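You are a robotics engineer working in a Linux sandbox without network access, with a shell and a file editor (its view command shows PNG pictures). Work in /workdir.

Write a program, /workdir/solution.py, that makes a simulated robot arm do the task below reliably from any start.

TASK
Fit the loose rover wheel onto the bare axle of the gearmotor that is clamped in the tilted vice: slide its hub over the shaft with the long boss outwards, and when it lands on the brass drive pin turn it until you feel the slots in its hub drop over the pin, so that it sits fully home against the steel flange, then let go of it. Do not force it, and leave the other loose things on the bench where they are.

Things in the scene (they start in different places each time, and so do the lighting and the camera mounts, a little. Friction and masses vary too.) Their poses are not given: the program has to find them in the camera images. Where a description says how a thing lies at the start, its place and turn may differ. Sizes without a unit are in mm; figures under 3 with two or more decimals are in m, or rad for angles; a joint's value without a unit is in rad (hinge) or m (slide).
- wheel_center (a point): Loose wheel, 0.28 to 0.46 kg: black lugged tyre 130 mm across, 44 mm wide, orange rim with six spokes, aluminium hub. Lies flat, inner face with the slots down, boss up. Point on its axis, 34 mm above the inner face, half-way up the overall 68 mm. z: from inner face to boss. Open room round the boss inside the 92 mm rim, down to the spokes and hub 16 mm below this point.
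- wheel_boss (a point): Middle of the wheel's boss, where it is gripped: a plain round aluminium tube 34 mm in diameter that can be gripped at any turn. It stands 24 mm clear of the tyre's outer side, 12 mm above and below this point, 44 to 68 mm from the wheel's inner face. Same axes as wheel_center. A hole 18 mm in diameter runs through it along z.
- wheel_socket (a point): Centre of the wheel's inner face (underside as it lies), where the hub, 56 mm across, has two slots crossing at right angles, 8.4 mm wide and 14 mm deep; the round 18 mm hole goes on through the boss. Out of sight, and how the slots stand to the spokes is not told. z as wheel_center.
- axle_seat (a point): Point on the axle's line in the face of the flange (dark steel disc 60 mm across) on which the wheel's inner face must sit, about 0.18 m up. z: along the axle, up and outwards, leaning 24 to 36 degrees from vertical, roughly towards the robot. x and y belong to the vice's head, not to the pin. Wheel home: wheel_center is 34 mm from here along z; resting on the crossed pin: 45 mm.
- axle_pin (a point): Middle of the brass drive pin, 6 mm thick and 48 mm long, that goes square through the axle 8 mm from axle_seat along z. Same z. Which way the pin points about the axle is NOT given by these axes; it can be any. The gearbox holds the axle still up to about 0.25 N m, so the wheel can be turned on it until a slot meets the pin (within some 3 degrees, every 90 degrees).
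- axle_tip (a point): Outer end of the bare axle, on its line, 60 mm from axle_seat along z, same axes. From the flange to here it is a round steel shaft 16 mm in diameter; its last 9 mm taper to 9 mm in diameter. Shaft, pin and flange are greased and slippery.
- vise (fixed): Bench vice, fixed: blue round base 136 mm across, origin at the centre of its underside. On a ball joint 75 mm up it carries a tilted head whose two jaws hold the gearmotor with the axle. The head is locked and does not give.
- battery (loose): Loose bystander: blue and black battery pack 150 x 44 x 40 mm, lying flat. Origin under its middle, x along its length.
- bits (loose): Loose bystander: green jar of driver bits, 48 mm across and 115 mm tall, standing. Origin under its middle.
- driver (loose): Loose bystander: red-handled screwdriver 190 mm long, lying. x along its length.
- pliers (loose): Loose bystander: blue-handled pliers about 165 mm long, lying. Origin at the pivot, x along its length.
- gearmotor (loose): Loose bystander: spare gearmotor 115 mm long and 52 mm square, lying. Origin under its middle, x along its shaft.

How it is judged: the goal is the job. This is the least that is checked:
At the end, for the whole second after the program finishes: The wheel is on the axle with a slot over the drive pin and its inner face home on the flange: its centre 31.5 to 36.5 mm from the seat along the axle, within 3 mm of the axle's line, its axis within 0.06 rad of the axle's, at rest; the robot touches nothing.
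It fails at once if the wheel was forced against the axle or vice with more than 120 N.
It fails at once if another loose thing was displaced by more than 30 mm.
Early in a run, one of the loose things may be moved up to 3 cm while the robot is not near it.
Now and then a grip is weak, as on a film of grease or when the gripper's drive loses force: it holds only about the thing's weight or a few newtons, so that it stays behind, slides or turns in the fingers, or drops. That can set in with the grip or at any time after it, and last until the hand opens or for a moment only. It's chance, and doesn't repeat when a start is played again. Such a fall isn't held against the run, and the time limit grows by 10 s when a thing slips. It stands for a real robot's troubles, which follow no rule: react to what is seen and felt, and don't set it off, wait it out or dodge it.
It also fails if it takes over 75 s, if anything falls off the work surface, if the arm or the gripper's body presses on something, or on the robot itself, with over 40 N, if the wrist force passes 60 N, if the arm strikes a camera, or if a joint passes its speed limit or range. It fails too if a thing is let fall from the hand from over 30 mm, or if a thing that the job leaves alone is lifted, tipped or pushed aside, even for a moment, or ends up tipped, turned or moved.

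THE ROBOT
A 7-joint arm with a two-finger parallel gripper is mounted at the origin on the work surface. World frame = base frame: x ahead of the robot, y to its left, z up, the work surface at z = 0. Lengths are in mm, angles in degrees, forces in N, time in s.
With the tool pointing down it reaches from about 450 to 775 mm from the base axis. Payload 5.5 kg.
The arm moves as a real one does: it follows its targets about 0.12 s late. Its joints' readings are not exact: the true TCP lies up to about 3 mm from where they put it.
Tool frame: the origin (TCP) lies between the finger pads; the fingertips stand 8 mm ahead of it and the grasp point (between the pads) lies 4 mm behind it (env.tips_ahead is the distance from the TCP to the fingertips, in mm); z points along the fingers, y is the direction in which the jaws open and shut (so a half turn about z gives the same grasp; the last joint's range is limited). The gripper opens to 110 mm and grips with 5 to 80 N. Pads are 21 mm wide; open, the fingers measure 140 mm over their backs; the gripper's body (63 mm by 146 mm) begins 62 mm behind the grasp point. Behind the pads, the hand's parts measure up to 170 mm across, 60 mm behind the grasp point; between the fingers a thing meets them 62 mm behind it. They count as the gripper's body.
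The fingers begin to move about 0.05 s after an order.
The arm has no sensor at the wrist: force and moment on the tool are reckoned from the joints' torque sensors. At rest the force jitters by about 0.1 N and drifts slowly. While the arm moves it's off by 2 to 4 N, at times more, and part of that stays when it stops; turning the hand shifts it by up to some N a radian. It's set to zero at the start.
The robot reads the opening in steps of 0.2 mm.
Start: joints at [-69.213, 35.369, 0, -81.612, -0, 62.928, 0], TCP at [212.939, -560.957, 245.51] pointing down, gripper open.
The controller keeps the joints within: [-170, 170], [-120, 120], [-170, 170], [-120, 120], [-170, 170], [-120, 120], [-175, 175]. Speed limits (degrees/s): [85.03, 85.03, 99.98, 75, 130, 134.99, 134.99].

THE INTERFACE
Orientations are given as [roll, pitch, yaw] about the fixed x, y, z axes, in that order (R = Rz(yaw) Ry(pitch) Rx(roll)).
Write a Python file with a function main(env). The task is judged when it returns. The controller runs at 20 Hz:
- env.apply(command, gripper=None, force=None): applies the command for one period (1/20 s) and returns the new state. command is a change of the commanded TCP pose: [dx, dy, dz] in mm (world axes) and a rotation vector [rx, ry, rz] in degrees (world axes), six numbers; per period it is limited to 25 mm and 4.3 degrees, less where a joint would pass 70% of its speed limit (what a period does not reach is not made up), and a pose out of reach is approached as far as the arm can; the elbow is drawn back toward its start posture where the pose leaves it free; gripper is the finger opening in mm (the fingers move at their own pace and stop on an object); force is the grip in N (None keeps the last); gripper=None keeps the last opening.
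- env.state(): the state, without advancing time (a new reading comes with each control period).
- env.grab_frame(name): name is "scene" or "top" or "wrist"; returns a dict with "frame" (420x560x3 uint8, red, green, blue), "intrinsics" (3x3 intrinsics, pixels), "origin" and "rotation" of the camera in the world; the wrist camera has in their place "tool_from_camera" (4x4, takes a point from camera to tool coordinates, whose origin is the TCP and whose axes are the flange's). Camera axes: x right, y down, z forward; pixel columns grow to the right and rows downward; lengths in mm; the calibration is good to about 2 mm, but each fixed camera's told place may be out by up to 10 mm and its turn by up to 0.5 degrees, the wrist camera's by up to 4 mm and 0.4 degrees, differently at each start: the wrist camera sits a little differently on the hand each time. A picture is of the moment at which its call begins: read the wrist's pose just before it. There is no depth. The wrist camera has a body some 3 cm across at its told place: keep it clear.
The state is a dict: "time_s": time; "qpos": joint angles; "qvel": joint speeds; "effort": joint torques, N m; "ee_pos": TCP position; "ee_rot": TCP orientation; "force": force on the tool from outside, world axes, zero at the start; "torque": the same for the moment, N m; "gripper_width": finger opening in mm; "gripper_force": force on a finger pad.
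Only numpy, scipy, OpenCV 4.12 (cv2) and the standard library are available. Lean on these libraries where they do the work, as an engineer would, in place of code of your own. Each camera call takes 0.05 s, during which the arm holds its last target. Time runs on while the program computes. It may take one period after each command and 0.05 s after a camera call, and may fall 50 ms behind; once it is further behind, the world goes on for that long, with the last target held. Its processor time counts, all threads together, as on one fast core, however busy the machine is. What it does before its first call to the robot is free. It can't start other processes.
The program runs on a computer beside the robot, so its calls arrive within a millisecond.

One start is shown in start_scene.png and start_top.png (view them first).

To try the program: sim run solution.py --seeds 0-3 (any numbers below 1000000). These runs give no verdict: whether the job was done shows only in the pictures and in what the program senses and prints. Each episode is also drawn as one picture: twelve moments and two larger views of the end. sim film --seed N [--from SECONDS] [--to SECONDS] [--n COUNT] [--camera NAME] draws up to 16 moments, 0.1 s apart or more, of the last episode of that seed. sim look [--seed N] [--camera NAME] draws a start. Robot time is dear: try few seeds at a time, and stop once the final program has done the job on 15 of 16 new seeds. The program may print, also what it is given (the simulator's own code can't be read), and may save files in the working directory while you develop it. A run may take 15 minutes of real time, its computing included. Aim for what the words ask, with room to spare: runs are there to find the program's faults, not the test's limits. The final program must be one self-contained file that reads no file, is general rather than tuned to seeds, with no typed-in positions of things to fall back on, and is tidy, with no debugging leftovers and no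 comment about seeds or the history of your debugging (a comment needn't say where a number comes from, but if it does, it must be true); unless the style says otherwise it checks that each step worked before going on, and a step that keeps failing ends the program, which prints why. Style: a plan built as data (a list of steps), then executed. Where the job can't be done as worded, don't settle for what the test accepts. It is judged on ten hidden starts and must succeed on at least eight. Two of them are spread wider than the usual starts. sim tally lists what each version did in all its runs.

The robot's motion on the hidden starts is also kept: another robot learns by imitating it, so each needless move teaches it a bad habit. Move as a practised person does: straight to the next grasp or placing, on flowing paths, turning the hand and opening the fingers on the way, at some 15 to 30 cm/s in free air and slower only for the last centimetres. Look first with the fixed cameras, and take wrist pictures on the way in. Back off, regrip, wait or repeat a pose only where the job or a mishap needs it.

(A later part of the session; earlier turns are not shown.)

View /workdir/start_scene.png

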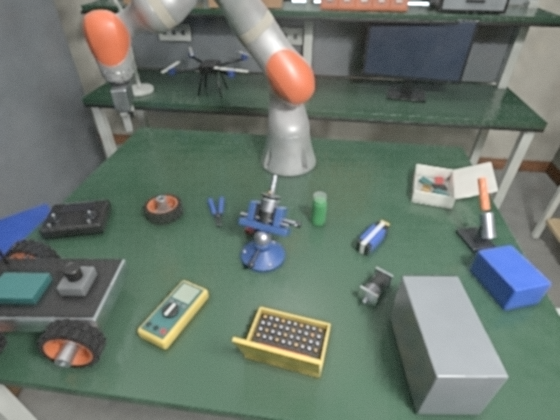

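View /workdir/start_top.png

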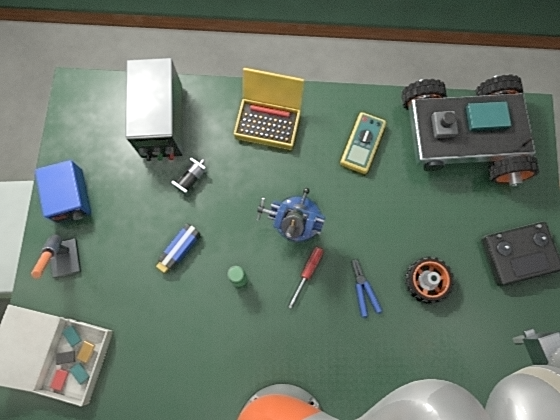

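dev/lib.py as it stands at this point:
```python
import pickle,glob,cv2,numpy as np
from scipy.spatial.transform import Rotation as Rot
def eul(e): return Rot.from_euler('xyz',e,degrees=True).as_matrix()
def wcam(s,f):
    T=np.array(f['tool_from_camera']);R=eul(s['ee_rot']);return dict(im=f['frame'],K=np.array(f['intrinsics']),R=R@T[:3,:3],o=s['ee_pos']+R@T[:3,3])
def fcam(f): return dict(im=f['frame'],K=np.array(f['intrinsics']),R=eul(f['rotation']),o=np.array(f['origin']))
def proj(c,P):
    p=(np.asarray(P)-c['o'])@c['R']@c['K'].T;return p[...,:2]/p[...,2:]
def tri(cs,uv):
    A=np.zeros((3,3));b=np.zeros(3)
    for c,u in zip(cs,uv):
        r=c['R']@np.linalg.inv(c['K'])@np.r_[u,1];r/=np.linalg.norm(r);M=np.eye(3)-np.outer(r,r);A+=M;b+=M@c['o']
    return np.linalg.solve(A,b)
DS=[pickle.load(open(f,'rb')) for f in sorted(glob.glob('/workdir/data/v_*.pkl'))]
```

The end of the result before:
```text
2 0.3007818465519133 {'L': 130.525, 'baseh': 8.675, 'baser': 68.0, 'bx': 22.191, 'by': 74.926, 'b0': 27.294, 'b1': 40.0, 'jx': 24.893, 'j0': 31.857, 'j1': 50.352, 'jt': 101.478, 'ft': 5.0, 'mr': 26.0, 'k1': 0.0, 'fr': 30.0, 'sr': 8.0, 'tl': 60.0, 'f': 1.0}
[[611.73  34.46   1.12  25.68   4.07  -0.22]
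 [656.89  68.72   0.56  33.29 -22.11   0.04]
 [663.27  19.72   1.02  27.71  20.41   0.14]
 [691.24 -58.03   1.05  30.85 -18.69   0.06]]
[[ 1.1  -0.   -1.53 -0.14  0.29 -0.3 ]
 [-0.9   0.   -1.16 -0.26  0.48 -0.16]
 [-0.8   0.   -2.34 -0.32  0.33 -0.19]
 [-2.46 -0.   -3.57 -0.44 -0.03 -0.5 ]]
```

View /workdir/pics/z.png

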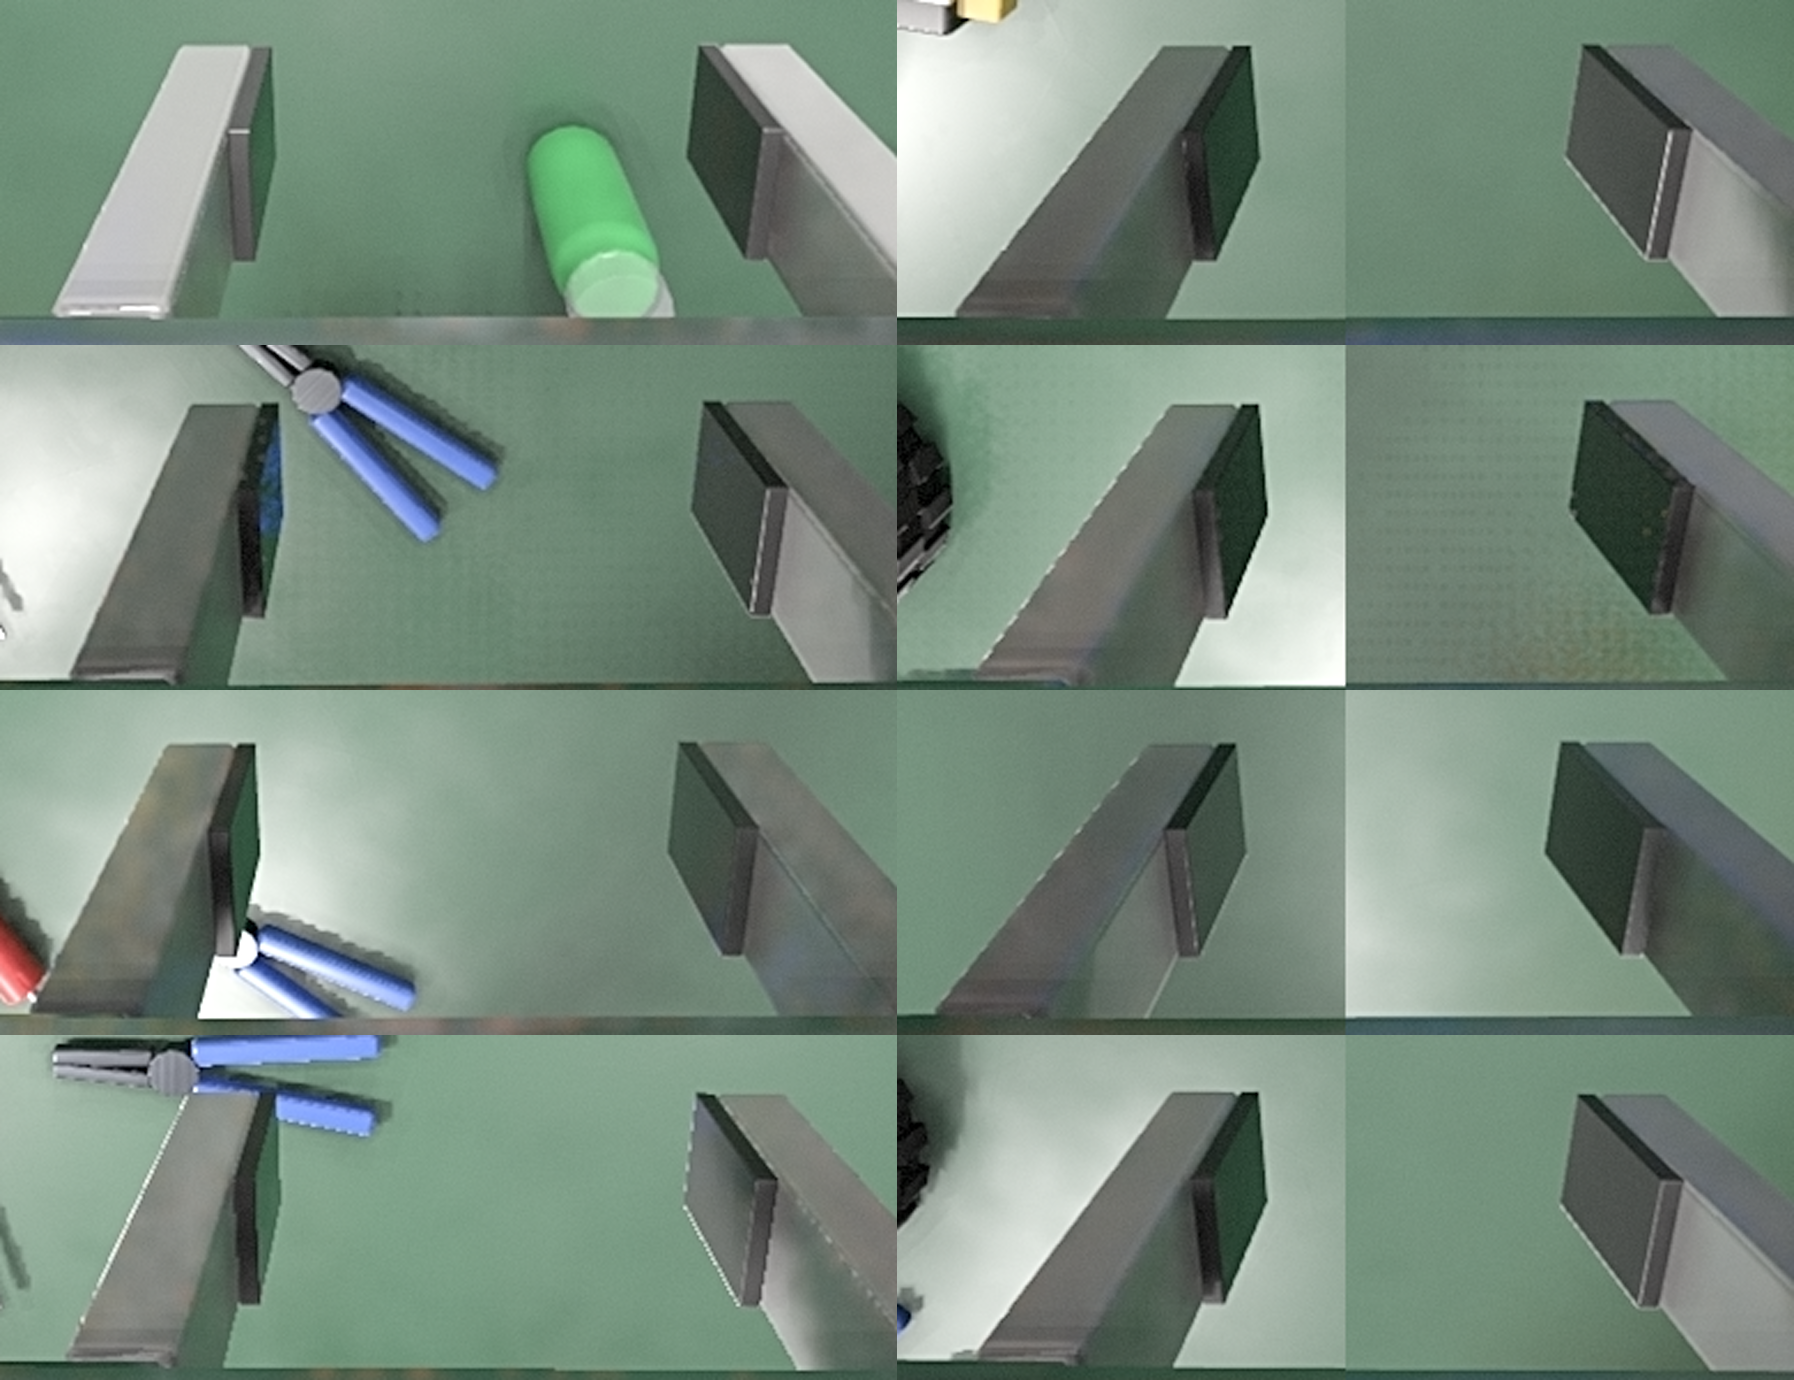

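```bash
cd /workdir; cat > dev/vision.py <<'E'
"""Fit the loose rover wheel onto the axle of the gearmotor in the tilted vice.

The fixed cameras place wheel and vice roughly. Wrist pictures taken on the way refine both, by
fitting simple solid models to their outlines. The wheel is then slid on and turned by feel.
Lengths are in mm, angles in degrees, forces in N; a pose is a 4x4 matrix.
"""
import itertools
from collections import Counter, namedtuple
from functools import cached_property

import cv2
import numpy as np
from scipy.interpolate import BSpline
from scipy.optimize import least_squares
from scipy.spatial.transform import Rotation

# Wheel: heights above its inner face.
RIM_RADIUS, RIM_HEIGHT = 48.0, 44.0
BOSS_RADIUS, BOSS_HEIGHT = 17.0, 68.0
GRIP_HEIGHT = 54.0
# Vice and axle.
BALL_HEIGHT, BALL_TO_SEAT = 75.0, 130.3
AXLE_LENGTH, PIN_TOP = 60.0, 11.0
# Arm and hand.
PERIOD = 0.05
SHOULDER_HEIGHT, UPPER_ARM, FOREARM, WRIST_TO_TCP = 360.0, 420.0, 400.0, 275.5
JOINT_SPEEDS = np.array([85.0, 85.0, 100.0, 75.0, 130.0, 135.0, 135.0])
OPENING, GRIP_FORCE = 62.0, 70.0


# ---------------------------------------------------------------- geometry

def pose(position=(0, 0, 0), rotation=np.eye(3)):
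    result = np.eye(4)
    result[:3, :3], result[:3, 3] = rotation, position
    return result


def euler(order, angles):
    return Rotation.from_euler(order, angles, degrees=True).as_matrix()


def turn(vector):
    return cv2.Rodrigues(np.radians(np.asarray(vector, float)))[0]


def turn_between(start, end):
    """Rotation vector, in world axes, from one pose's orientation to another's."""
    return Rotation.from_matrix(end[:3, :3] @ start[:3, :3].T).as_rotvec(degrees=True)


def transform(frame, points):
    return points @ frame[:3, :3].T + frame[:3, 3]


def tilt_between(a, b):
    return np.degrees(np.arccos(np.clip(a[:3, 2] @ b[:3, 2], -1, 1)))


def smoothstep(x):
    x = np.clip(x, 0, 1)
    return x * x * (3 - 2 * x)


def box(*ranges):
    return np.array(list(itertools.product(*ranges)), float)


def lathe(*profile):
    """Corners of a round solid about z, given as (radius, height) pairs."""
    a = np.linspace(0, 2 * np.pi, 48, endpoint=False)
    return np.vstack([np.c_[r * np.cos(a), r * np.sin(a), np.full_like(a, z)] for r, z in profile])


# ---------------------------------------------------------------- models

# A model is a list of convex parts, the farthest from the cameras first. `frame` picks one of the
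# model's poses; `look` says what the outline is like (None: the part only hides what is behind).
Part = namedtuple("Part", "corners look frame", defaults=(None, 0))

VICE = [
    Part(lathe((68, 0), (68, 8.5)), "blue", frame=1),
    Part(lathe((16, -16), (23, 0), (16, 16))),
    Part(box((-22.2, 22.2), (-75, 75), (27.2, 40)), "blue"),
    Part(box((12, 20), (-77, 77), (46, 56))),
    Part(box((-20, -12), (-77, 77), (46, 56))),
    Part(box((-6, 6), (50, 108), (62, 74))),
    Part(box((-24.9, 24.9), (31.9, 50.4), (40, 101.4)), "blue"),
    Part(box((-24.9, 24.9), (-50.4, -31.9), (40, 101.4)), "blue"),
    Part(lathe((22, 40), (27, 75), (28, 122))),
    Part(lathe((30, BALL_TO_SEAT)), "any"),
    Part(lathe((8, 0), (8, AXLE_LENGTH - 9), (4.5, AXLE_LENGTH)) + [0, 0, BALL_TO_SEAT], "any"),
]
WHEEL = [
    Part(lathe((RIM_RADIUS, RIM_HEIGHT)), "orange"),
    Part(lathe((BOSS_RADIUS, BOSS_HEIGHT)), "any"),
]
WHEEL_BULK = lathe((66, 0), (66, RIM_HEIGHT), (BOSS_RADIUS, BOSS_HEIGHT))
BODY_ROW = 380  # the gripper's body fills the wrist picture below this row


def finger_boxes(opening, across, along):
    return [box((-10.5, 10.5), side * (opening / 2 + np.array(across)), along) for side in (-1, 1)]


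def vice_frames(vice):
    """Poses of the head (at the ball joint) and the base for [x, y, z, lean, heading]."""
    x, y, z, lean, heading = vice
    return pose((x, y, z + BALL_HEIGHT), turn((0, 0, heading)) @ turn((0, -lean, 0))), pose((x, y, z))


def seat_of(vice):
    return vice_frames(vice)[0] @ pose((0, 0, BALL_TO_SEAT))


# ---------------------------------------------------------------- pictures

class View:
    """One picture, with its camera's pose and the convex solids known to block its sight."""

    def __init__(self, shot, camera, blockers=(), last_row=None):
        self.image, self.intrinsics = shot["frame"], np.array(shot["intrinsics"])
        self.camera, self.blockers, self.last_row = camera, list(blockers), last_row

    @cached_property
    def lab(self):
        return cv2.cvtColor(self.image.astype(np.float32) / 255, cv2.COLOR_RGB2Lab)

    @cached_property
    def blue(self):
        return np.clip(-self.lab[..., 2] / 10 - 0.5, 0, 1)

    @cached_property
    def orange(self):
        return np.clip(np.minimum(self.lab[..., 1], self.lab[..., 2]) / 15, 0, 1)

    def project(self, points):
        rays = (points - self.camera[:3, 3]) @ self.camera[:3, :3] @ self.intrinsics.T
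        return rays[..., :2] / rays[..., 2:]

    def paint(self, canvas, points, value, origin=(0, 0)):
        hull = cv2.convexHull(np.round((self.project(points) - origin) * 16).astype(np.int32))
        cv2.fillConvexPoly(canvas, hull, value, shift=4)

    def hidden(self):
        mask = np.zeros(self.image.shape[:2], np.uint8)
        if self.last_row:
            mask[self.last_row:] = 1
        for points in self.blockers:
            self.paint(mask, points, 1)
        return mask

    def ring_score(self, channel, grid, inside, outside):
        """For each point of a level grid: the mean of a channel in one ring round it, less that
        in a second ring."""
        pixels = self.project(grid).astype(np.float32)
        flat = cv2.remap(channel, pixels, None, cv2.INTER_LINEAR)
        steps = np.arange(-90, 91, grid[1, 0, 0] - grid[0, 0, 0])
        radius = np.hypot(*np.meshgrid(steps, steps))
        rings = [((radius >= low) & (radius <= high)).astype(np.float32) for low, high in (inside, outside)]
        return cv2.filter2D(flat, -1, rings[0] / rings[0].sum() - rings[1] / rings[1].sum(),
                            borderType=cv2.BORDER_CONSTANT)


def fixed_view(shot):
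    return View(shot, pose(shot["origin"], euler("xyz", shot["rotation"])))


def level_grid(xs, ys, height, step):
    x, y = np.meshgrid(np.arange(*xs, step), np.arange(*ys, step), indexing="ij")
    return np.dstack([x, y, np.full(x.shape, height)])


def best_point(grid, score):
    index = np.unravel_index(score.argmax(), score.shape)
    return grid[index], score[index]


# ---------------------------------------------------------------- outline fitting

Edges = namedtuple("Edges", "part points pixels normals sought")


def find_edges(view, model, frames, reach):
    """Sample the model's visible outlines and seek the picture's edges within `reach` pixels."""
    cover, found = view.hidden(), []
    size = np.array(cover.shape[::-1])
    offsets = np.arange(-reach - 1, reach + 1.1, 0.5)
    for part in reversed(model):
        world = transform(frames[part.frame], part.corners)
        if part.look:
            corners = view.project(world)
            start = cv2.convexHull(corners.astype(np.float32), returnPoints=False)[:, 0]
            end = np.roll(start, -1)
            sides = corners[end] - corners[start]
            lengths = np.linalg.norm(sides, axis=1)
            marks = np.r_[0, np.cumsum(lengths)]
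            along = np.arange(0, marks[-1], max(3.0, marks[-1] / 150))
            side = np.searchsorted(marks, along, "right") - 1
            share = ((along - marks[side]) / lengths[side])[:, None]
            points = part.corners[start[side]] * (1 - share) + part.corners[end[side]] * share
            pixels = corners[start[side]] + sides[side] * share
            normals = sides[side][:, ::-1] * [1, -1] / lengths[side, None]
            seen = np.all((pixels > 4) & (pixels < size - 5), axis=1)
            columns, rows = pixels[seen].astype(int).T
            seen[seen] = cv2.dilate(cover, np.ones((5, 5)))[rows, columns] == 0
            if seen.any():
                points, pixels, normals = points[seen], pixels[seen], normals[seen]
                lines = (pixels[:, None] + normals[:, None] * offsets[:, None]).astype(np.float32)
                profiles = cv2.remap(view.lab, lines, None, cv2.INTER_LINEAR, borderMode=cv2.BORDER_REPLICATE)
                shift, good = strongest_step(profiles, offsets, part.look)
                pixels = pixels + normals * shift[:, None]
                found.append(Edges(part, points[good], pixels[good], normals[good], len(good)))
        view.paint(cover, world, 1)
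    return found


def strongest_step(profiles, offsets, look):
    """Where each outward colour profile has its edge, and whether it has one."""
    change, offsets = profiles[:, 4:] - profiles[:, :-4], offsets[2:-2]
    if look == "any":
        strength = np.linalg.norm(change * [1, 1.5, 1.5], axis=2)
    else:
        strength = change @ {"blue": [0, 0, 0.6], "orange": [0, -0.3, -0.3]}[look]
    best = np.argmax(strength * np.exp(-0.5 * (offsets / offsets[-1]) ** 2), axis=1)
    inner = np.clip(best, 1, len(offsets) - 2)
    before, peak, after = (strength[np.arange(len(best)), inner + k] for k in (-1, 0, 1))
    fraction = np.clip(0.5 * (before - after) / np.minimum(before - 2 * peak + after, -1e-3), -1, 1)
    return offsets[inner] + 0.5 * fraction, (best == inner) & (peak > 5)


def fit_outline(views, model, frames_of, guess, spread, reaches):
    """Fit the parameters of `frames_of` so that the model's outlines lie on the pictures' edges.
    Yields between rounds; returns the parameters, the share of the outline that agrees with the
    pictures and the count of points that do."""
    def misfit(x):
        frames = frames_of(x)
        return np.concatenate([np.zeros(0)] + [
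            np.sum((view.project(transform(frames[e.part.frame], e.points)) - e.pixels) * e.normals, axis=1)
            for view, e in edges])

    x = guess = np.array(guess, float)
    for reach in reaches:
        edges = [(view, e) for view in views for e in find_edges(view, model, frames_of(x), reach)]
        x = least_squares(lambda x: np.r_[misfit(x), (x - guess) / spread], x, loss="cauchy",
                          f_scale=max(0.5, reach / 5), x_scale="jac", max_nfev=6).x
        yield
    agreeing = int(np.sum(np.abs(misfit(x)) < 1.0))
    return x, agreeing / max(1, sum(e.sought for _, e in edges)), agreeing


def finish(job):
    """Run a generator to its end and give its result."""
    while True:
        try:
            next(job)
        except StopIteration as end:
            return end.value


def camera_mount(shot, opening):
    """The wrist camera's pose in the tool frame, corrected by where it sees the fingertips."""
    told = np.array(shot["tool_from_camera"])
    view = View(shot, told, finger_boxes(opening, (4, 17), (-60, -10)), BODY_ROW)
    tips = [Part(corners, "any") for corners in finger_boxes(opening, (0, 15), (-16, 8))]
    shift, share, _ = finish(fit_outline([view], tips, lambda x: [pose(x)], np.zeros(3), 3.0, (12, 6, 3, 2)))
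    return pose(-shift) @ told if share > 0.5 and np.linalg.norm(shift) < 8 else told


def spot_wheel(view, xs, ys):
    """Pose of a wheel lying flat within the given ranges, by its orange rim, or None."""
    grid = level_grid(xs, ys, RIM_HEIGHT, 2.0)
    centre, score = best_point(grid, view.ring_score(view.orange, grid, (40, 48), (53, 64)))
    return pose((*centre[:2], 0)) if score > 0.3 else None


def fit_wheel(view, guess):
    """Refine a wheel pose from a wrist picture; None if the wheel is not near the guess."""
    def frames_of(x):
        return [guess @ pose(x[:3] + [0, 0, RIM_HEIGHT], turn((x[3], x[4], 0))) @ pose((0, 0, -RIM_HEIGHT))]

    x, _, _ = yield from fit_outline([view], WHEEL[:1], frames_of, np.zeros(5), 3.0, (30, 10, 4))
    x, share, count = yield from fit_outline([view], WHEEL, frames_of, x, 3.0, (5, 2))
    return frames_of(x)[0] if share > 0.55 and count > 60 else None


def match_vice(view, vice, margin):
    """Slide the vice's blue pattern over a picture; gives the best score and the vice moved there."""
    frames = vice_frames(vice)
    solids = [transform(frames[part.frame], part.corners) for part in VICE]
    pixels = view.project(np.vstack(solids))
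    origin = np.floor(pixels.min(axis=0)).astype(int) - 5
    width, height = np.ceil(pixels.max(axis=0)).astype(int) + 5 - origin
    pattern = np.zeros((height, width), np.float32)
    for part, solid in zip(VICE, solids):
        view.paint(pattern, solid, float(part.look == "blue"), origin)
    evidence = (view.blue - 0.4) * (1 - view.hidden())
    crop = np.float32([[1, 0, margin - origin[0]], [0, 1, margin - origin[1]]])
    window = cv2.warpAffine(evidence, crop, (width + 2 * margin, height + 2 * margin))
    _, score, _, place = cv2.minMaxLoc(cv2.matchTemplate(window, pattern, cv2.TM_CCORR))
    middle, eye = transform(frames[0], np.array([0, 0, 40.0])), view.camera[:3, 3]
    pixel = view.project(middle) + place - margin
    ray = view.camera[:3, :3] @ np.linalg.solve(view.intrinsics, [*pixel, 1])
    moved = eye + ray * (middle[2] - eye[2]) / ray[2] - middle
    return score, vice + np.r_[moved[:2], 0, 0, 0]


def spot_vice(scene, top):
    """Rough [x, y, z, lean, heading] of the vice from the fixed cameras, or None."""
    grid = level_grid((350, 950), (-480, 480), 8.0, 3.0)
    score = sum(view.ring_score(view.blue, grid, (40, 66), (74, 86)) for view in (scene, top))
    centre, score = best_point(grid, score)
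    if score < 0.6:
        return None

    def best_of(leans, headings):
        trials = [[match_vice(view, np.array([*centre[:2], 0, lean, heading]), 10) for view in (scene, top)]
                  for lean in leans for heading in headings]
        return np.mean([vice for _, vice in max(trials, key=lambda t: t[0][0] + t[1][0])], axis=0)

    vice = best_of([30], range(-60, 61, 10))
    return best_of(range(21, 40, 3), vice[4] + np.array([-4, 0, 4]))


def fit_vice(views, guess):
    """Refine the vice from wrist pictures; None if its outline is not found."""
    _, x = match_vice(views[-1], guess, 36)
    yield
    spread = np.array([10, 10, 2, 4, 4])
    x, share, count = yield from fit_outline(views, VICE, vice_frames, x, spread, (10, 6, 4, 3, 2))
    print("vice fit", x.round(1), round(share, 2), count)  #DEV
    return x if share > 0.55 and count > 120 else None
E
cat > dev/t2.py <<'E'
from lib import *
import vision as V, time
np.set_printoptions(suppress=True,precision=2)
def fk_d(v):
    s=V.seat_of(v);return [round(np.linalg.norm(s[:3,3]+s[:3,2]*(h+54+275.5)-[0,0,360])) for h in(0,40,80)]
for f in sorted(glob.glob('../data/start*')):
    d=pickle.load(open(f,'rb'));t=time.process_time()
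    sc,top=V.fixed_view(d['scene']),V.fixed_view(d['top']);v=V.spot_vice(sc,top);w=V.spot_wheel(top,(150,950),(-750,750));t1=time.process_time()
    m=V.camera_mount(d['wrist'],d['state']['gripper_width']);print(v,fk_d(v),w[:2,3],(m-d['wrist']['tool_from_camera'])[:3,3],round(t1-t,2),round(time.process_time()-t1,2))
for d in DS:
    v=V.spot_vice(V.fixed_view(d['scene']),V.fixed_view(d['top']));print(v)
    ms=[V.camera_mount(f,s['gripper_width']) for s,f in d['shots']];print(np.array([(m-f['tool_from_camera'])[:3,3] for m,(s,f) in zip(ms,d['shots'])]).T)
    vs=[]
    for s,f in d['shots']:
        T=V.pose(s['ee_pos'],eul(s['ee_rot']));vs.append(V.View(f,T@ms[0],[V.transform(T,b) for b in V.finger_boxes(s['gripper_width'],(0,16),(-60,8))],380))
    for w in vs[:6]:
        t=time.process_time();x=V.finish(V.fit_vice([w],v));print('    tip',None if x is None else V.transform(V.seat_of(x),np.array([0,0,60])),round(time.process_time()-t,2))
    for w in vs[6:]:
        g=V.spot_wheel(w,d['W'][0]+np.array([-130,130]),d['W'][1]+np.array([-130,130]));t=time.process_time();p=V.finish(V.fit_wheel(w,g));print('  wheel',g[:2,3],None if p is None else (p[:3,3],np.degrees(p[:2,2])),round(time.process_time()-t,2))
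E
cd dev; OMP_NUM_THREADS=1 python3 t2.py
```

```text
[613.4   31.29   0.    24.     4.  ] [448, 445, 446] [520. 378.] [-0.53  0.45 -0.41] 0.54 0.05
[651.9   72.46   0.    33.   -20.  ] [457, 450, 446] [ 470. -302.] [-2.88  1.56 -0.93] 0.29 0.05
[662.34  26.86   0.    27.    20.  ] [485, 480, 478] [ 612. -318.] [-2.22 -2.39 -1.62] 0.3 0.07
[697.34 -52.59   0.    30.   -16.  ] [490, 481, 475] [ 492. -314.] [-3.62  0.96 -2.31] 0.35 0.08
[633.23 -66.51   0.    24.   -10.  ] [470, 467, 467] [ 550. -392.] [ 1.95  1.31 -3.84] 0.36 0.07
[691.23 -23.13   0.    27.   -16.  ] [507, 501, 498] [ 568. -316.] [ 0.05  0.33 -5.22] 0.36 0.08
[679.71 156.48   0.    27.   -14.  ] [535, 531, 529] [470. 402.] [-0.71 -0.67 -1.05] 0.4 0.07
[608.21  51.14   0.    36.    -6.  ] [359, 348, 340] [524. 260.] [-0.72  1.53  0.71] 0.32 0.07
[613.4   31.29   0.    24.     4.  ]
[[-0.5  -0.41 -0.55 -0.42 -0.45 -0.5  -0.64 -0.64 -0.64]
 [ 0.49  0.5   0.46  0.48  0.51  0.47  0.49  0.5   0.5 ]
 [-0.35 -0.42 -0.24 -0.33 -0.3  -0.36 -0.79 -0.76 -0.73]]
vice fit [615.3  36.2   0.4  26.    3.8] 0.73 298
    tip [532.04  30.64 246.42] 0.18
vice fit [615.1  36.1   0.5  26.    3.8] 0.73 273
    tip [531.77  30.57 246.48] 0.17
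vice fit [614.1  36.2   0.8  25.8   3.8] 0.69 302
    tip [531.54  30.68 247.19] 0.18
vice fit [613.6  36.5   3.6  25.2   3.9] 0.69 253
    tip [532.81  30.95 250.78] 0.14
vice fit [613.5  36.7   0.6  25.7   4. ] 0.73 279
    tip [531.18  30.9  247.09] 0.14
vice fit [613.   36.4   0.1  25.6   3.7] 0.66 203
    tip [530.84  31.   246.65] 0.14
  wheel [542. 382.] (array([541.66, 384.79,  27.65]), array([ 2.65, -2.25])) 0.07
  wheel [542. 380.] (array([542.65, 383.66,  17.27]), array([ 1.12, -2.15])) 0.06
  wheel [542. 380.] (array([543.27, 382.37,  11.83]), array([-0.12, -1.11])) 0.06
[651.9   72.46   0.    33.   -20.  ]
[[-2.89 -2.69 -3.07 -2.77 -3.09 -3.12 -3.15 -3.17 -3.14]
 [ 1.62  1.65  1.55  1.6   1.54  1.52  1.61  1.61  1.62]
 [-0.64 -1.25 -0.88 -1.04 -0.89 -0.97 -1.17 -1.22 -1.16]]
vice fit [661.8  73.6   0.9  33.6 -21.4] 0.52 172
    tip None 0.15
vice fit [661.4  73.1   1.   33.7 -21.6] 0.6 243
    tip [563.29 111.95 234.44] 0.15
vice fit [660.4  73.4   0.7  33.3 -21.4] 0.62 270
    tip [563.19 111.43 234.82] 0.17
vice fit [660.2  73.3   1.9  33.3 -21.5] 0.63 224
    tip [562.93 111.66 235.9 ] 0.17
vice fit [660.3  73.6   0.6  33.4 -21.5] 0.68 254
    tip [562.82 111.98 234.51] 0.15
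vice fit [659.8  73.4   0.1  33.4 -21.8] 0.62 216
    tip [562.56 112.37 233.93] 0.15
  wheel [ 474. -322.] (array([ 478.79, -321.19,   27.07]), array([-2.73, -1.29])) 0.08
  wheel [ 474. -322.] (array([ 476.03, -322.8 ,   15.55]), array([-0.67,  0.68])) 0.08
  wheel [ 474. -322.] (array([ 475.05, -322.82,   10.47]), array([-0.29,  0.3 ])) 0.08
[662.34  26.86   0.    27.    20.  ]
[[-2.3  -2.27 -2.33 -2.2  -2.58 -2.2  -2.51 -2.48 -2.53]
 [-2.32 -2.33 -2.37 -2.34 -2.44 -2.37 -2.37 -2.38 -2.39]
 [-1.24 -1.42 -1.26 -1.43 -1.61 -1.54 -1.6  -1.64 -1.66]]
vice fit [667.9  19.6   0.7  28.4  20.5] 0.61 241
    tip [583.19 -12.07 243.16] 0.14
vice fit [667.7  19.4   1.3  28.4  20.5] 0.65 242
    tip [583.03 -12.28 243.77] 0.14
vice fit [667.   19.4   0.8  28.2  20.4] 0.62 263
    tip [582.79 -11.98 243.6 ] 0.15
vice fit [667.2  19.6   2.2  28.2  20.5] 0.68 263
    tip [582.89 -11.96 244.88] 0.18
vice fit [666.8  19.6   0.6  28.2  20.3] 0.63 251
    tip [582.45 -11.61 243.31] 0.16
vice fit [666.2  19.1  -0.2  28.   20.1] 0.59 174
    tip [582.24 -11.6  242.84] 0.12
  wheel [ 650. -348.] (array([ 651.87, -347.77,   27.36]), array([-2.41,  0.53])) 0.06
  wheel [ 650. -348.] (array([ 651.03, -347.72,   16.93]), array([-2.24,  0.24])) 0.06
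  wheel [ 650. -348.] (array([ 650.4 , -347.99,   12.12]), array([-1.9 ,  0.46])) 0.07
[697.34 -52.59   0.    30.   -16.  ]
[[-3.83 -3.84 -3.84 -3.63 -3.88 -3.82 -3.59 -3.62 -3.71]
 [ 0.89  0.91  0.88  0.98  0.92  0.87  0.97  0.98  1.04]
 [-2.49 -2.43 -2.35 -2.23 -2.28 -2.36 -2.19 -2.34 -2.47]]
vice fit [696.8 -58.   -0.5  31.6 -19. ] 0.64 259
    tip [602.64 -25.57 236.66] 0.15
vice fit [696.6 -58.    0.4  31.6 -19.1] 0.69 279
    tip [602.27 -25.47 237.47] 0.21
vice fit [695.5 -58.    1.2  31.4 -19.2] 0.72 307
    tip [601.75 -25.35 238.51] 0.22
vice fit [695.6 -57.9   2.1  31.4 -19. ] 0.66 238
    tip [601.84 -25.47 239.48] 0.22
vice fit [694.8 -57.9   1.   31.5 -19.1] 0.66 245
    tip [600.98 -25.36 238.36] 0.22
vice fit [694.4 -58.5   1.4  31.5 -19.5] 0.65 228
    tip [600.53 -25.39 238.58] 0.21
  wheel [ 502. -308.] (array([ 505.66, -310.31,   28.66]), array([-2.67,  0.44])) 0.09
  wheel [ 502. -308.] (array([ 504.04, -309.35,   17.61]), array([-1.57,  0.12])) 0.1
  wheel [ 500. -308.] (array([ 503.12, -308.88,   12.15]), array([-0.93,  0.24])) 0.1
```

```bash
cd /workdir/dev; cat > t3.py <<'E'
from lib import *
import vision as V
from scipy.optimize import least_squares
np.set_printoptions(suppress=True,precision=2)
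for d in DS:
    m=V.camera_mount(d['shots'][0][1],110.594);vs=[]
    for s,f in d['shots'][6:]:
        T=V.pose(s['ee_pos'],eul(s['ee_rot']));vs.append(V.View(f,T@m,[V.transform(T,b) for b in V.finger_boxes(s['gripper_width'],(0,16),(-60,8))],380))
    g=V.spot_wheel(vs[-1],d['W'][0]+np.array([-130,130]),d['W'][1]+np.array([-130,130]))
    M=[V.Part(V.lathe((1,0)),'orange',0),V.Part(V.lathe((1,0)),'any',1)]
    fr=lambda x:[V.pose((x[0],x[1],x[2]),np.eye(3)*x[3]),V.pose((x[0],x[1],x[4]),np.eye(3)*x[5])]
    print(V.finish(V.fit_outline(vs,M,fr,[g[0,3],g[1,3],43,51,68,17],10,(8,5,3,2))))
E
python3 t3.py
```

```text
(array([541.37, 378.55,  44.36,  51.07,  69.95,  16.58]), 0.9025641025641026, 528)
(array([ 471.41, -322.14,   45.25,   50.49,   70.04,   16.63]), 0.8526863084922011, 492)
(array([ 647.03, -347.94,   44.19,   51.08,   69.55,   16.54]), 0.9260504201680673, 551)
(array([ 498.59, -306.72,   44.62,   51.05,   69.51,   16.8 ]), 0.9392857142857143, 526)
```

```bash
cd /workdir; python3 - <<'E'
s=open('dev/vision.py').read()
s=s.replace("48.0, 44.0","51.0, 43.0").replace("17.0, 68.0","16.8, 68.0").replace("(40, 48), (53, 64)","(43, 51), (55, 64)")
s=s.replace('''Yields between rounds; returns the parameters, the share of the outline that agrees with the
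    pictures and the count of points that do."""''','''Yields between rounds. Returns the parameters and, for each look, the number and the share of
    the outline points that agree with the pictures."""''')
s=s.replace('''    def misfit(x):
        frames = frames_of(x)
        return np.concatenate([np.zeros(0)] + [
            np.sum((view.project(transform(frames[e.part.frame], e.points)) - e.pixels) * e.normals, axis=1)
            for view, e in edges])
''','''    def misfits(x):
        frames = frames_of(x)
        return [np.sum((view.project(transform(frames[e.part.frame], e.points)) - e.pixels) * e.normals, axis=1)
                for view, e in edges]
''')
s=s.replace("least_squares(lambda x: np.r_[misfit(x), (x - guess) / spread], x, loss=\"cauchy\",","least_squares(lambda x: np.concatenate([*misfits(x), (x - guess) / spread]), x, loss=\"cauchy\",")
s=s.replace('''    agreeing = int(np.sum(np.abs(misfit(x)) < 1.0))
    return x, agreeing / max(1, sum(e.sought for _, e in edges)), agreeing
''','''    count, sought = Counter(), Counter()
    for (_, e), misfit in zip(edges, misfits(x)):
        count[e.part.look] += int(np.sum(np.abs(misfit) < 1.2))
        sought[e.part.look] += e.sought
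    return x, count, Counter({look: count[look] / sought[look] for look in sought})
''')
s=s.replace("shift, share, _ = finish","shift, _, share = finish").replace("if share > 0.5 and np","if share[\"any\"] > 0.4 and np")
s=s.replace('''    x, share, count = yield from fit_outline([view], WHEEL, frames_of, x, 3.0, (5, 2))
    return frames_of(x)[0] if share > 0.55 and count > 60 else None''','''    x, count, share = yield from fit_outline([view], WHEEL, frames_of, x, 3.0, (5, 2))
    print("  wheel fit", x.round(1), dict(count), np.round(list(share.values()), 2))  #DEV
    return frames_of(x)[0] if share["orange"] > 0.6 and count["orange"] > 40 else None''')
i=s.index("def fit_vice")
s=s[:i]+'''def fit_vice(views, guess):
    """Refine the vice from wrist pictures; None if its outline is not found."""
    _, x = match_vice(views[-1], guess, 36)
    yield
    spread = np.array([10, 10, 0.3, 4, 4])
    x, count, share = yield from fit_outline(views, VICE, vice_frames, x, spread, (10, 6, 3, 2))
    print("  vice fit", x.round(1), dict(count), np.round(list(share.values()), 2))  #DEV
    return x if share["any"] > 0.5 and count["any"] > 50 and share["blue"] > 0.3 else None


def spot_jar(top):
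    """Middle of the lid of the green jar, the only tall loose thing, or None."""
    grid = level_grid((250, 900), (-650, 650), JAR_HEIGHT, 3.0)
    centre, score = best_point(grid, top.ring_score(-top.lab[..., 1], grid, (0, 20), (36, 50)))
    print("  jar", centre, score)  #DEV
    return centre if score > 8 else None
'''
s=s.replace("# Arm and hand.","JAR_RADIUS, JAR_HEIGHT = 24.0, 115.0\n# Arm and hand.")
open('dev/vision.py','w').write(s)
E
cat > dev/motion.py <<'E'


# ---------------------------------------------------------------- the arm

def jacobian(joints):
    """Tool speed (mm and degrees, world axes) per degree of each joint."""
    frame, axes, origins = np.eye(4), [], []
    links = (0, SHOULDER_HEIGHT, 0, UPPER_ARM, 0, FOREARM, 0)
    up, side = np.array([0, 0, 1.0]), np.array([0, 1.0, 0])
    for angle, link, axis in zip(joints, links, (up, side, up, -side, up, side, up)):
        frame = frame @ pose((0, 0, link), turn(axis * angle))
        axes.append(frame[:3, :3] @ axis)
        origins.append(frame[:3, 3])
    tcp = transform(frame, up * WRIST_TO_TCP)
    return np.hstack([np.radians(np.cross(axes, tcp - np.array(origins))), axes]).T


def reach_margin(tool):
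    """How far a tool pose is from folding the elbow to its stop or from stretching it out."""
    span = np.linalg.norm(transform(tool, np.array([0, 0, -WRIST_TO_TCP])) - [0, 0, SHOULDER_HEIGHT])
    return min(span - 422, 795 - span)


def displacement(start, end):
    return np.r_[end[:3, 3] - start[:3, 3], turn_between(start, end)]


def displaced(start, change):
    return pose(start[:3, 3] + change[:3], turn(change[3:]) @ start[:3, :3])


class Path:
    """A smooth path between two poses, drawn towards some corner points. Progress along it is
    measured in seconds at full speed."""

    def __init__(self, start, corners, end, speed=260.0, turning=(0.0, 0.8)):
        points = np.array([start[:3, 3], *corners, end[:3, 3]])
        degree = min(3, len(points) - 1)
        knots = np.r_[[0] * degree, np.linspace(0, 1, len(points) - degree + 1), [1] * degree]
        places = BSpline(knots, points, degree)(np.linspace(0, 1, 200))
        lengths = np.linalg.norm(np.diff(places, axis=0), axis=1) + 1e-6
        share = np.r_[0, np.cumsum(lengths)] / lengths.sum()
        turns = np.outer(smoothstep((share - turning[0]) / (turning[1] - turning[0])), turn_between(start, end))
        angles = np.linalg.norm(np.diff(turns, axis=0), axis=1)
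        self.start, self.end, self.speed = start, end, speed
        self.changes = np.c_[places - places[0], turns]
        self.marks = np.r_[0, np.cumsum(np.maximum(lengths / speed, angles / 70))]

    def change_at(self, progress):
        return np.array([np.interp(progress, self.marks, column) for column in self.changes.T])


class Arm:
    """The robot, with the pose last commanded."""

    def __init__(self, env):
        self.env, self.state = env, env.state()
        self.command = self.tool
        self.mount = camera_mount(env.grab_frame("wrist"), self.opening)

    @property
    def tool(self):
        return pose(self.state["ee_pos"], euler("xyz", self.state["ee_rot"]))

    @property
    def opening(self):
        return self.state["gripper_width"]

    def load(self, change):
        """A step's size as a share of the largest that the controller follows in full."""
        joints = np.linalg.pinv(jacobian(self.state["qpos"])) @ change
        return max(np.max(np.abs(joints) / (0.6 * JOINT_SPEEDS * PERIOD)),
                   np.linalg.norm(change[:3]) / 24, np.linalg.norm(change[3:]) / 4.2)

    def step(self, target=None, opening=None, force=None):
        """Command one period of motion towards a pose (or of standing still)."""
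        change = displacement(self.command, self.command if target is None else target)
        change /= max(1.0, self.load(change))
        self.state = self.env.apply(change, opening, force)
        self.command = displaced(self.command, change)
        LOG.append((self.command, self.state))  #DEV

    def wait(self, seconds):
        for _ in range(round(seconds / PERIOD)):
            self.step()

    def look(self, held=None):
        """A wrist picture; `held` is the wheel's pose in the hand, if it is to count as a blocker."""
        self.state = self.env.state()
        tool, shot = self.tool, self.env.grab_frame("wrist")
        SHOTS.append((self.state, shot))  #DEV
        blockers = finger_boxes(self.opening, (0, 16), (-60, 8))
        if held is not None:
            blockers.append(transform(held, WHEEL_BULK))
        return View(shot, tool @ self.mount, [transform(tool, b) for b in blockers], BODY_ROW)

    def follow(self, path, watch=(), aim=None, opening=None, end_speed=0.0):
        """Run along a path. The generator `watch` gets one turn each period, and the path's end
        is bent smoothly onto the pose given by `aim`, which `watch` may change meanwhile."""
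        watch, done = iter(watch), object()
        progress, pace, total = 0.0, 0.0, path.marks[-1]
        wanted, bend = np.zeros(6), np.zeros(6)
        while True:
            busy = next(watch, done) is not done
            offset = displacement(path.end, aim()) if aim else np.zeros(6)
            wanted += 0.45 * (offset - wanted)
            bend += 0.45 * (wanted - bend)
            left = total - progress
            pace = min(1.0, pace + 3.0 * PERIOD, np.sqrt((end_speed / path.speed) ** 2 + 4.0 * left))
            stride = path.change_at(progress + pace * PERIOD) - path.change_at(progress)
            pace /= max(1.0, self.load(stride) / 0.92)
            progress = min(total, progress + pace * PERIOD)
            target = displaced(displaced(path.start, path.change_at(progress)), bend)
            self.step(target, opening)
            behind = np.abs(offset - bend).max() + np.abs(displacement(self.command, target)).max()
            if progress == total and not busy and behind < 0.3:
                return

    def nearer_than(self, place, distance):
        """Yield until the command is within some distance of the pose given by `place`."""
        while np.linalg.norm(place()[:3, 3] - self.command[:3, 3]) > distance:
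            yield

    def move_fingers(self, opening, force=None):
        """Open or shut the fingers and wait until they stop."""
        self.step(opening=opening, force=force)
        self.wait(0.1)
        for _ in range(40):
            before = self.opening
            self.step()
            if abs(self.opening - before) < 0.3:
                return


# ---------------------------------------------------------------- the job

class Mishap(Exception):
    """A step did not work; `kind` picks the remedy."""

    def __init__(self, kind, reason):
        super().__init__(reason)
        self.kind = kind


HOVER = AXLE_LENGTH + 14  # height of the wheel's inner face above the seat before it goes on
SWING = 47.0  # the hand turns from this far on one side of its middle position to as far on the other


class Job:
    """What is known about the scene; its methods are the plan's steps."""

    def __init__(self, env):
        self.env, self.arm = env, Arm(env)
        self.vice, self.vice_measured = None, False
        self.wheel = None  # pose when last seen out of the hand
        self.held = None  # pose in the tool frame
        self.jar = None
        self.side = 1  # +1: the wheel comes to the axle from the robot's right; -1: from its left
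        self.on_axle = np.zeros(4)  # the held wheel's x, y, height and turn in the axle's frame
        self.force_zero = np.zeros(3)

    # -- poses

    def axle(self):
        """The seat's frame, with x pointing away from the robot."""
        seat = seat_of(self.vice)
        z = seat[:3, 2]
        y = np.cross(z, seat[:3, 3] * [1, 1, 0])
        y /= np.linalg.norm(y)
        return pose(seat[:3, 3], np.c_[np.cross(y, z), y, z])

    def tool_on_axle(self, x, y, height, spin, held=None):
        held = self.held if held is None else held
        return self.axle() @ pose((x, y, height), turn((0, 0, spin))) @ np.linalg.inv(held)

    def hover(self):
        return self.tool_on_axle(0, 0, HOVER, self.side * SWING)

    def plan_grip(self):
        """The wheel's pose in the hand, with the hand leaning no more than the elbow needs at the axle."""
        for lean in range(0, 33, 2):
            height = GRIP_HEIGHT + 10.5 * np.sin(np.radians(lean))
            held = np.linalg.inv(pose((0, 0, height), turn((0, 180 + lean, 0))))
            if all(reach_margin(self.tool_on_axle(0, 0, h, spin, held)) > 4
                   for h in (0, HOVER + 20) for spin in (-SWING, 0, SWING)):
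                break
        print("  lean", lean)  #DEV
        return held

    def plan_heading(self):
        """The turn of the grip on the lying wheel: clear of vice and jar, in reach, with little turning."""
        head = vice_frames(self.vice)[0]
        obstacles = [(p, 38) for p in transform(head, box((0,), range(-60, 101, 20), (50, 80)))]
        obstacles += [(p, 30) for p in transform(head, box((0,), (0,), range(100, 171, 20)))]
        if self.jar is not None:
            obstacles.append((self.jar - [0, 0, JAR_RADIUS / 2], JAR_RADIUS + 5))
        centres, radii = (np.array(column) for column in zip(*obstacles))
        hand = np.vstack([box((-20, 20), range(-72, 73, 24), (-78, -120)), self.arm.mount[:3, 3]])
        axle_x = self.axle()[:3, 0]
        ideal = np.degrees(np.arctan2(axle_x[1], axle_x[0])) + self.side * SWING
        radial = np.degrees(np.arctan2(self.wheel[1, 3], self.wheel[0, 3]))

        def cost(heading):
            tool = self.wheel @ pose(rotation=turn((0, 0, heading))) @ np.linalg.inv(self.held)
            gap = np.min(np.linalg.norm(transform(tool, hand)[:, None] - centres, axis=2) - radii) - 15
            return abs(heading - ideal) + 10 * max(0, 15 - gap) + 20 * max(0, -reach_margin(tool))

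        heading = min(radial + np.arange(-110, 111, 5), key=cost)
        print("  heading", round(heading), round(ideal), round(cost(heading)))  #DEV
        return heading

    # -- steps

    def survey(self):
        """Find wheel, vice and jar with the fixed cameras."""
        top = fixed_view(self.env.grab_frame("top"))
        if self.vice is None:
            self.vice = spot_vice(fixed_view(self.env.grab_frame("scene")), top)
        self.wheel, self.jar = spot_wheel(top, (150, 900), (-750, 750)), spot_jar(top)
        if self.vice is None or self.wheel is None:
            raise Mishap("unseen", "no vice in sight" if self.vice is None else "no wheel lying flat in sight")
        self.side = 1 if transform(np.linalg.inv(self.axle()), self.wheel[:3, 3])[1] < 0 else -1
        print("  survey", self.vice.round(1), self.wheel[:2, 3])  #DEV

    def reach(self):
        """Bring the open fingers round the boss, correcting by wrist pictures on the way down."""
        arm = self.arm
        self.held = self.plan_grip()
        hand = pose(rotation=turn((0, 0, self.plan_heading()))) @ np.linalg.inv(self.held)

        def grasp():
            return self.wheel @ hand

        def watch():
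            for distance in (170, 85):
                yield from arm.nearer_than(grasp, distance)
                view = arm.look()
                guess = spot_wheel(view, *(self.wheel[:2, 3, None] + [-120, 120]))
                yield
                seen = None if guess is None else (yield from fit_wheel(view, guess))
                if seen is not None:
                    self.wheel = seen if tilt_between(seen, guess) > 4 else pose(self.resting_place(view, seen))
            if seen is None:
                raise Mishap("lost", "the wrist camera does not see the wheel lying boss up")

        start, end = arm.command[:3, 3], grasp()[:3, 3]
        corners = [end + [0, 0, 190], end + [0, 0, 80]]
        tip = transform(self.axle(), np.array([0, 0, AXLE_LENGTH]))
        if (start[1] - tip[1]) * (end[1] - tip[1]) < 0:
            corners = [np.array([tip[0], y, tip[2] + 85]) for y in ((start[1] + tip[1]) / 2, tip[1])]
            corners += [np.r_[end[:2], tip[2] + 85], end + [0, 0, 80]]
        arm.follow(Path(arm.command, corners, grasp(), turning=(0, 0.75)), watch(), grasp, OPENING)

    @staticmethod
    def resting_place(view, seen):
        """Where a level wheel stands: a picture gives the line of sight better than the distance."""
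        eye, rim = view.camera[:3, 3], transform(seen, np.array([0, 0, RIM_HEIGHT]))
        return eye + (rim - eye) * (RIM_HEIGHT - eye[2]) / (rim[2] - eye[2]) - [0, 0, RIM_HEIGHT]

    def grip(self):
        self.arm.move_fingers(0, GRIP_FORCE)
        self.check_width()

    def check_width(self):
        if abs(self.arm.opening - 2 * BOSS_RADIUS) > 4:
            raise Mishap("lost", f"the fingers are {self.arm.opening:.0f} mm apart, not on the boss")

    def measure_held(self, view):
        """Update the wheel's pose in the hand from a wrist picture."""
        tool = view.camera @ np.linalg.inv(self.arm.mount)
        seen = yield from fit_wheel(view, tool @ self.held)
        if seen is None:
            raise Mishap("lost", "the wheel is not seen in the hand")
        self.held = np.linalg.inv(tool) @ seen

    def carry(self):
        """Lift the wheel and bring it in line with the axle, measuring both on the way."""
        arm = self.arm

        def watch():
            while np.linalg.norm(arm.command[:3, 3] - start) < 25:
                yield
            yield from self.measure_held(arm.look())
            views = []
            for distance in (165, 120):
                yield from arm.nearer_than(self.hover, distance)
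                views.append(arm.look(self.held))
                yield
            vice = yield from fit_vice(views, self.vice)
            if vice is not None:
                self.vice, self.vice_measured = vice, True
            yield from self.measure_held(arm.look())

        def guarded():
            for _ in watch():
                self.check_width()
                yield

        start, end = arm.command[:3, 3], self.hover()[:3, 3]
        above = end + 30 * self.axle()[:3, 2]
        corners = [start + [0, 0, 130], np.r_[start[:2] + 0.2 * (above - start)[:2], above[2]], above]
        arm.follow(Path(arm.command, corners, self.hover(), turning=(0.15, 0.9)), guarded(), self.hover)

    def feel(self, advance, spin_rate=0.0):
        """One period on the axle, giving way sideways; returns the axial force and the wheel's height."""
        arm, axle = self.arm, self.axle()
        force = (arm.state["force"] - self.force_zero) @ axle[:3, :3]
        sideways = force[:2] * max(0.0, 1 - 3.0 / max(np.linalg.norm(force[:2]), 1e-6))
        self.on_axle += PERIOD * np.r_[np.clip(0.6 * sideways, -12, 12), -advance, spin_rate]
        arm.step(self.tool_on_axle(*self.on_axle))
        self.check_width()
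        force = (arm.state["force"] - self.force_zero) @ axle[:3, :3]
        wheel = (np.linalg.inv(axle) @ arm.tool @ self.held)[:3, 3]
        FEEL.append(np.r_[arm.state["time_s"], self.on_axle, wheel, force, arm.state["torque"] @ axle[:3, :3], arm.state["gripper_force"]])  #DEV
        return force[2], wheel[2]

    def slide_on(self):
        self.arm.wait(0.3)
        self.force_zero = self.arm.state["force"]
        self.on_axle = np.array([0, 0, HOVER, self.side * SWING])
        push = 0
        while push < 10 and self.on_axle[2] > -8:
            push, height = self.feel(30 if self.on_axle[2] > 22 else 8)
        if height > 20:
            raise Mishap("stuck", "stuck")
        for _ in range(6):
            push, height = self.feel(0)

    def turn_home(self):
        push, height = self.feel(0)
        while self.on_axle[3] * self.side > -SWING:
            push, height = self.feel(np.clip(0.6 * (12 - push), -10, 10), -self.side * 25)
        for _ in range(20):
            push, height = self.feel(np.clip(0.6 * (12 - push), -10, 10))

    def let_go(self):
        arm = self.arm
        arm.move_fingers(OPENING)
        guess = arm.tool @ self.held
        seen = finish(fit_wheel(arm.look(), guess))
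        print((np.linalg.inv(self.axle()) @ seen).round(2))
        arm.follow(Path(arm.command, [], displaced(arm.command, np.r_[60 * self.axle()[:3, 2], 0, 0, 0])))


LOG, SHOTS, FEEL = [], [], []  #DEV


def main(env):
    cv2.setNumThreads(1)
    job = Job(env)
    try:
        for step in (Job.survey, Job.reach, Job.grip, Job.carry, Job.slide_on, Job.turn_home, Job.let_go):
            print(step.__name__, round(env.state()["time_s"], 2))
            step(job)
    finally:
        import pickle
        name = "/workdir/data/r_%d_%d.pkl" % tuple(job.vice[:2]); print(name)
        pickle.dump(dict(log=LOG, shots=SHOTS, feel=FEEL, vice=job.vice, mount=job.arm.mount), open(name, "wb"))
E
cat dev/vision.py dev/motion.py > dev/run.py; sim run dev/run.py --seeds 0-1
```

```text
seed 0: ran (17.15 s, 0.05 s of it while the program computed)
  peaks (forces smoothed over 0.04 s; joint_speed as a share of its limit): {'wrist_N': 31.69, 'joint_speed': 0.64}
  printed:
    survey 0.05
      jar [481. -32. 115.] 18.08828
      survey [651.9  72.5   0.   33.  -20. ] [ 470. -304.]
    reach 0.2
      lean 0
      heading 67 66 1
      wheel fit [-0.3  0.7  2.4  0.1  0.4] {'any': 54, 'orange': 109} [0.93 1.  ]
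      wheel fit [-0.5  0.2  2.1  0.1 -0.2] {'any': 57, 'orange': 148} [0.92 0.99]
    grip 3.2
    carry 3.45
      wheel fit [-0.3 -0.   0.5 -0.1  0.8] {'any': 64, 'orange': 91} [0.96 0.94]
      vice fit [ 6.611e+02  7.390e+01  1.000e-01  3.340e+01 -2.130e+01] {'blue': 121, 'any': 54} [0.61 1.  ]
      wheel fit [-0.1 -0.1  0.  -0.   0.3] {'any': 66, 'orange': 97} [1. 1.]
    slide_on 6.4
    turn_home 10.05
    let_go 14.9
      wheel fit [-1.2 -2.5 -0.5 -0.   1.2] {'any': 97, 'orange': 71} [0.97 0.96]
    [[ 0.67  0.74  0.01 -3.14]
     [-0.74  0.67 -0.02  1.22]
     [-0.02  0.    1.    0.98]
     [ 0.    0.    0.    1.  ]]
    /workdir/data/r_661_73.pkl
seed 1: stopped at 2.98 s: the force at the wrist passed 60 N (2.98 s)
  peaks (forces smoothed over 0.04 s; joint_speed as a share of its limit): {'wrist_N': 87.25, 'joint_speed': 0.36}
  printed:
    survey 0.05
      jar [ 592. -299.  115.] 21.16217
      survey [662.3  26.9   0.   27.   20. ] [ 614. -320.]
    reach 0.15
      lean 0
      heading 47 43 240
      wheel fit [-0.2  0.2 -4.   3.4  5.6] {'any': 40, 'orange': 39} [0.69 0.37]
      wheel fit [-1.2 -0.   2.4 -0.3 -0.3] {'any': 62, 'orange': 125} [0.97 0.83]
    /workdir/data/r_662_26.pkl
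seed 0 drawn, picture: /workdir/pics/film_14_0.png
seed 1 drawn, picture: /workdir/pics/film_14_1.png
2 run
```

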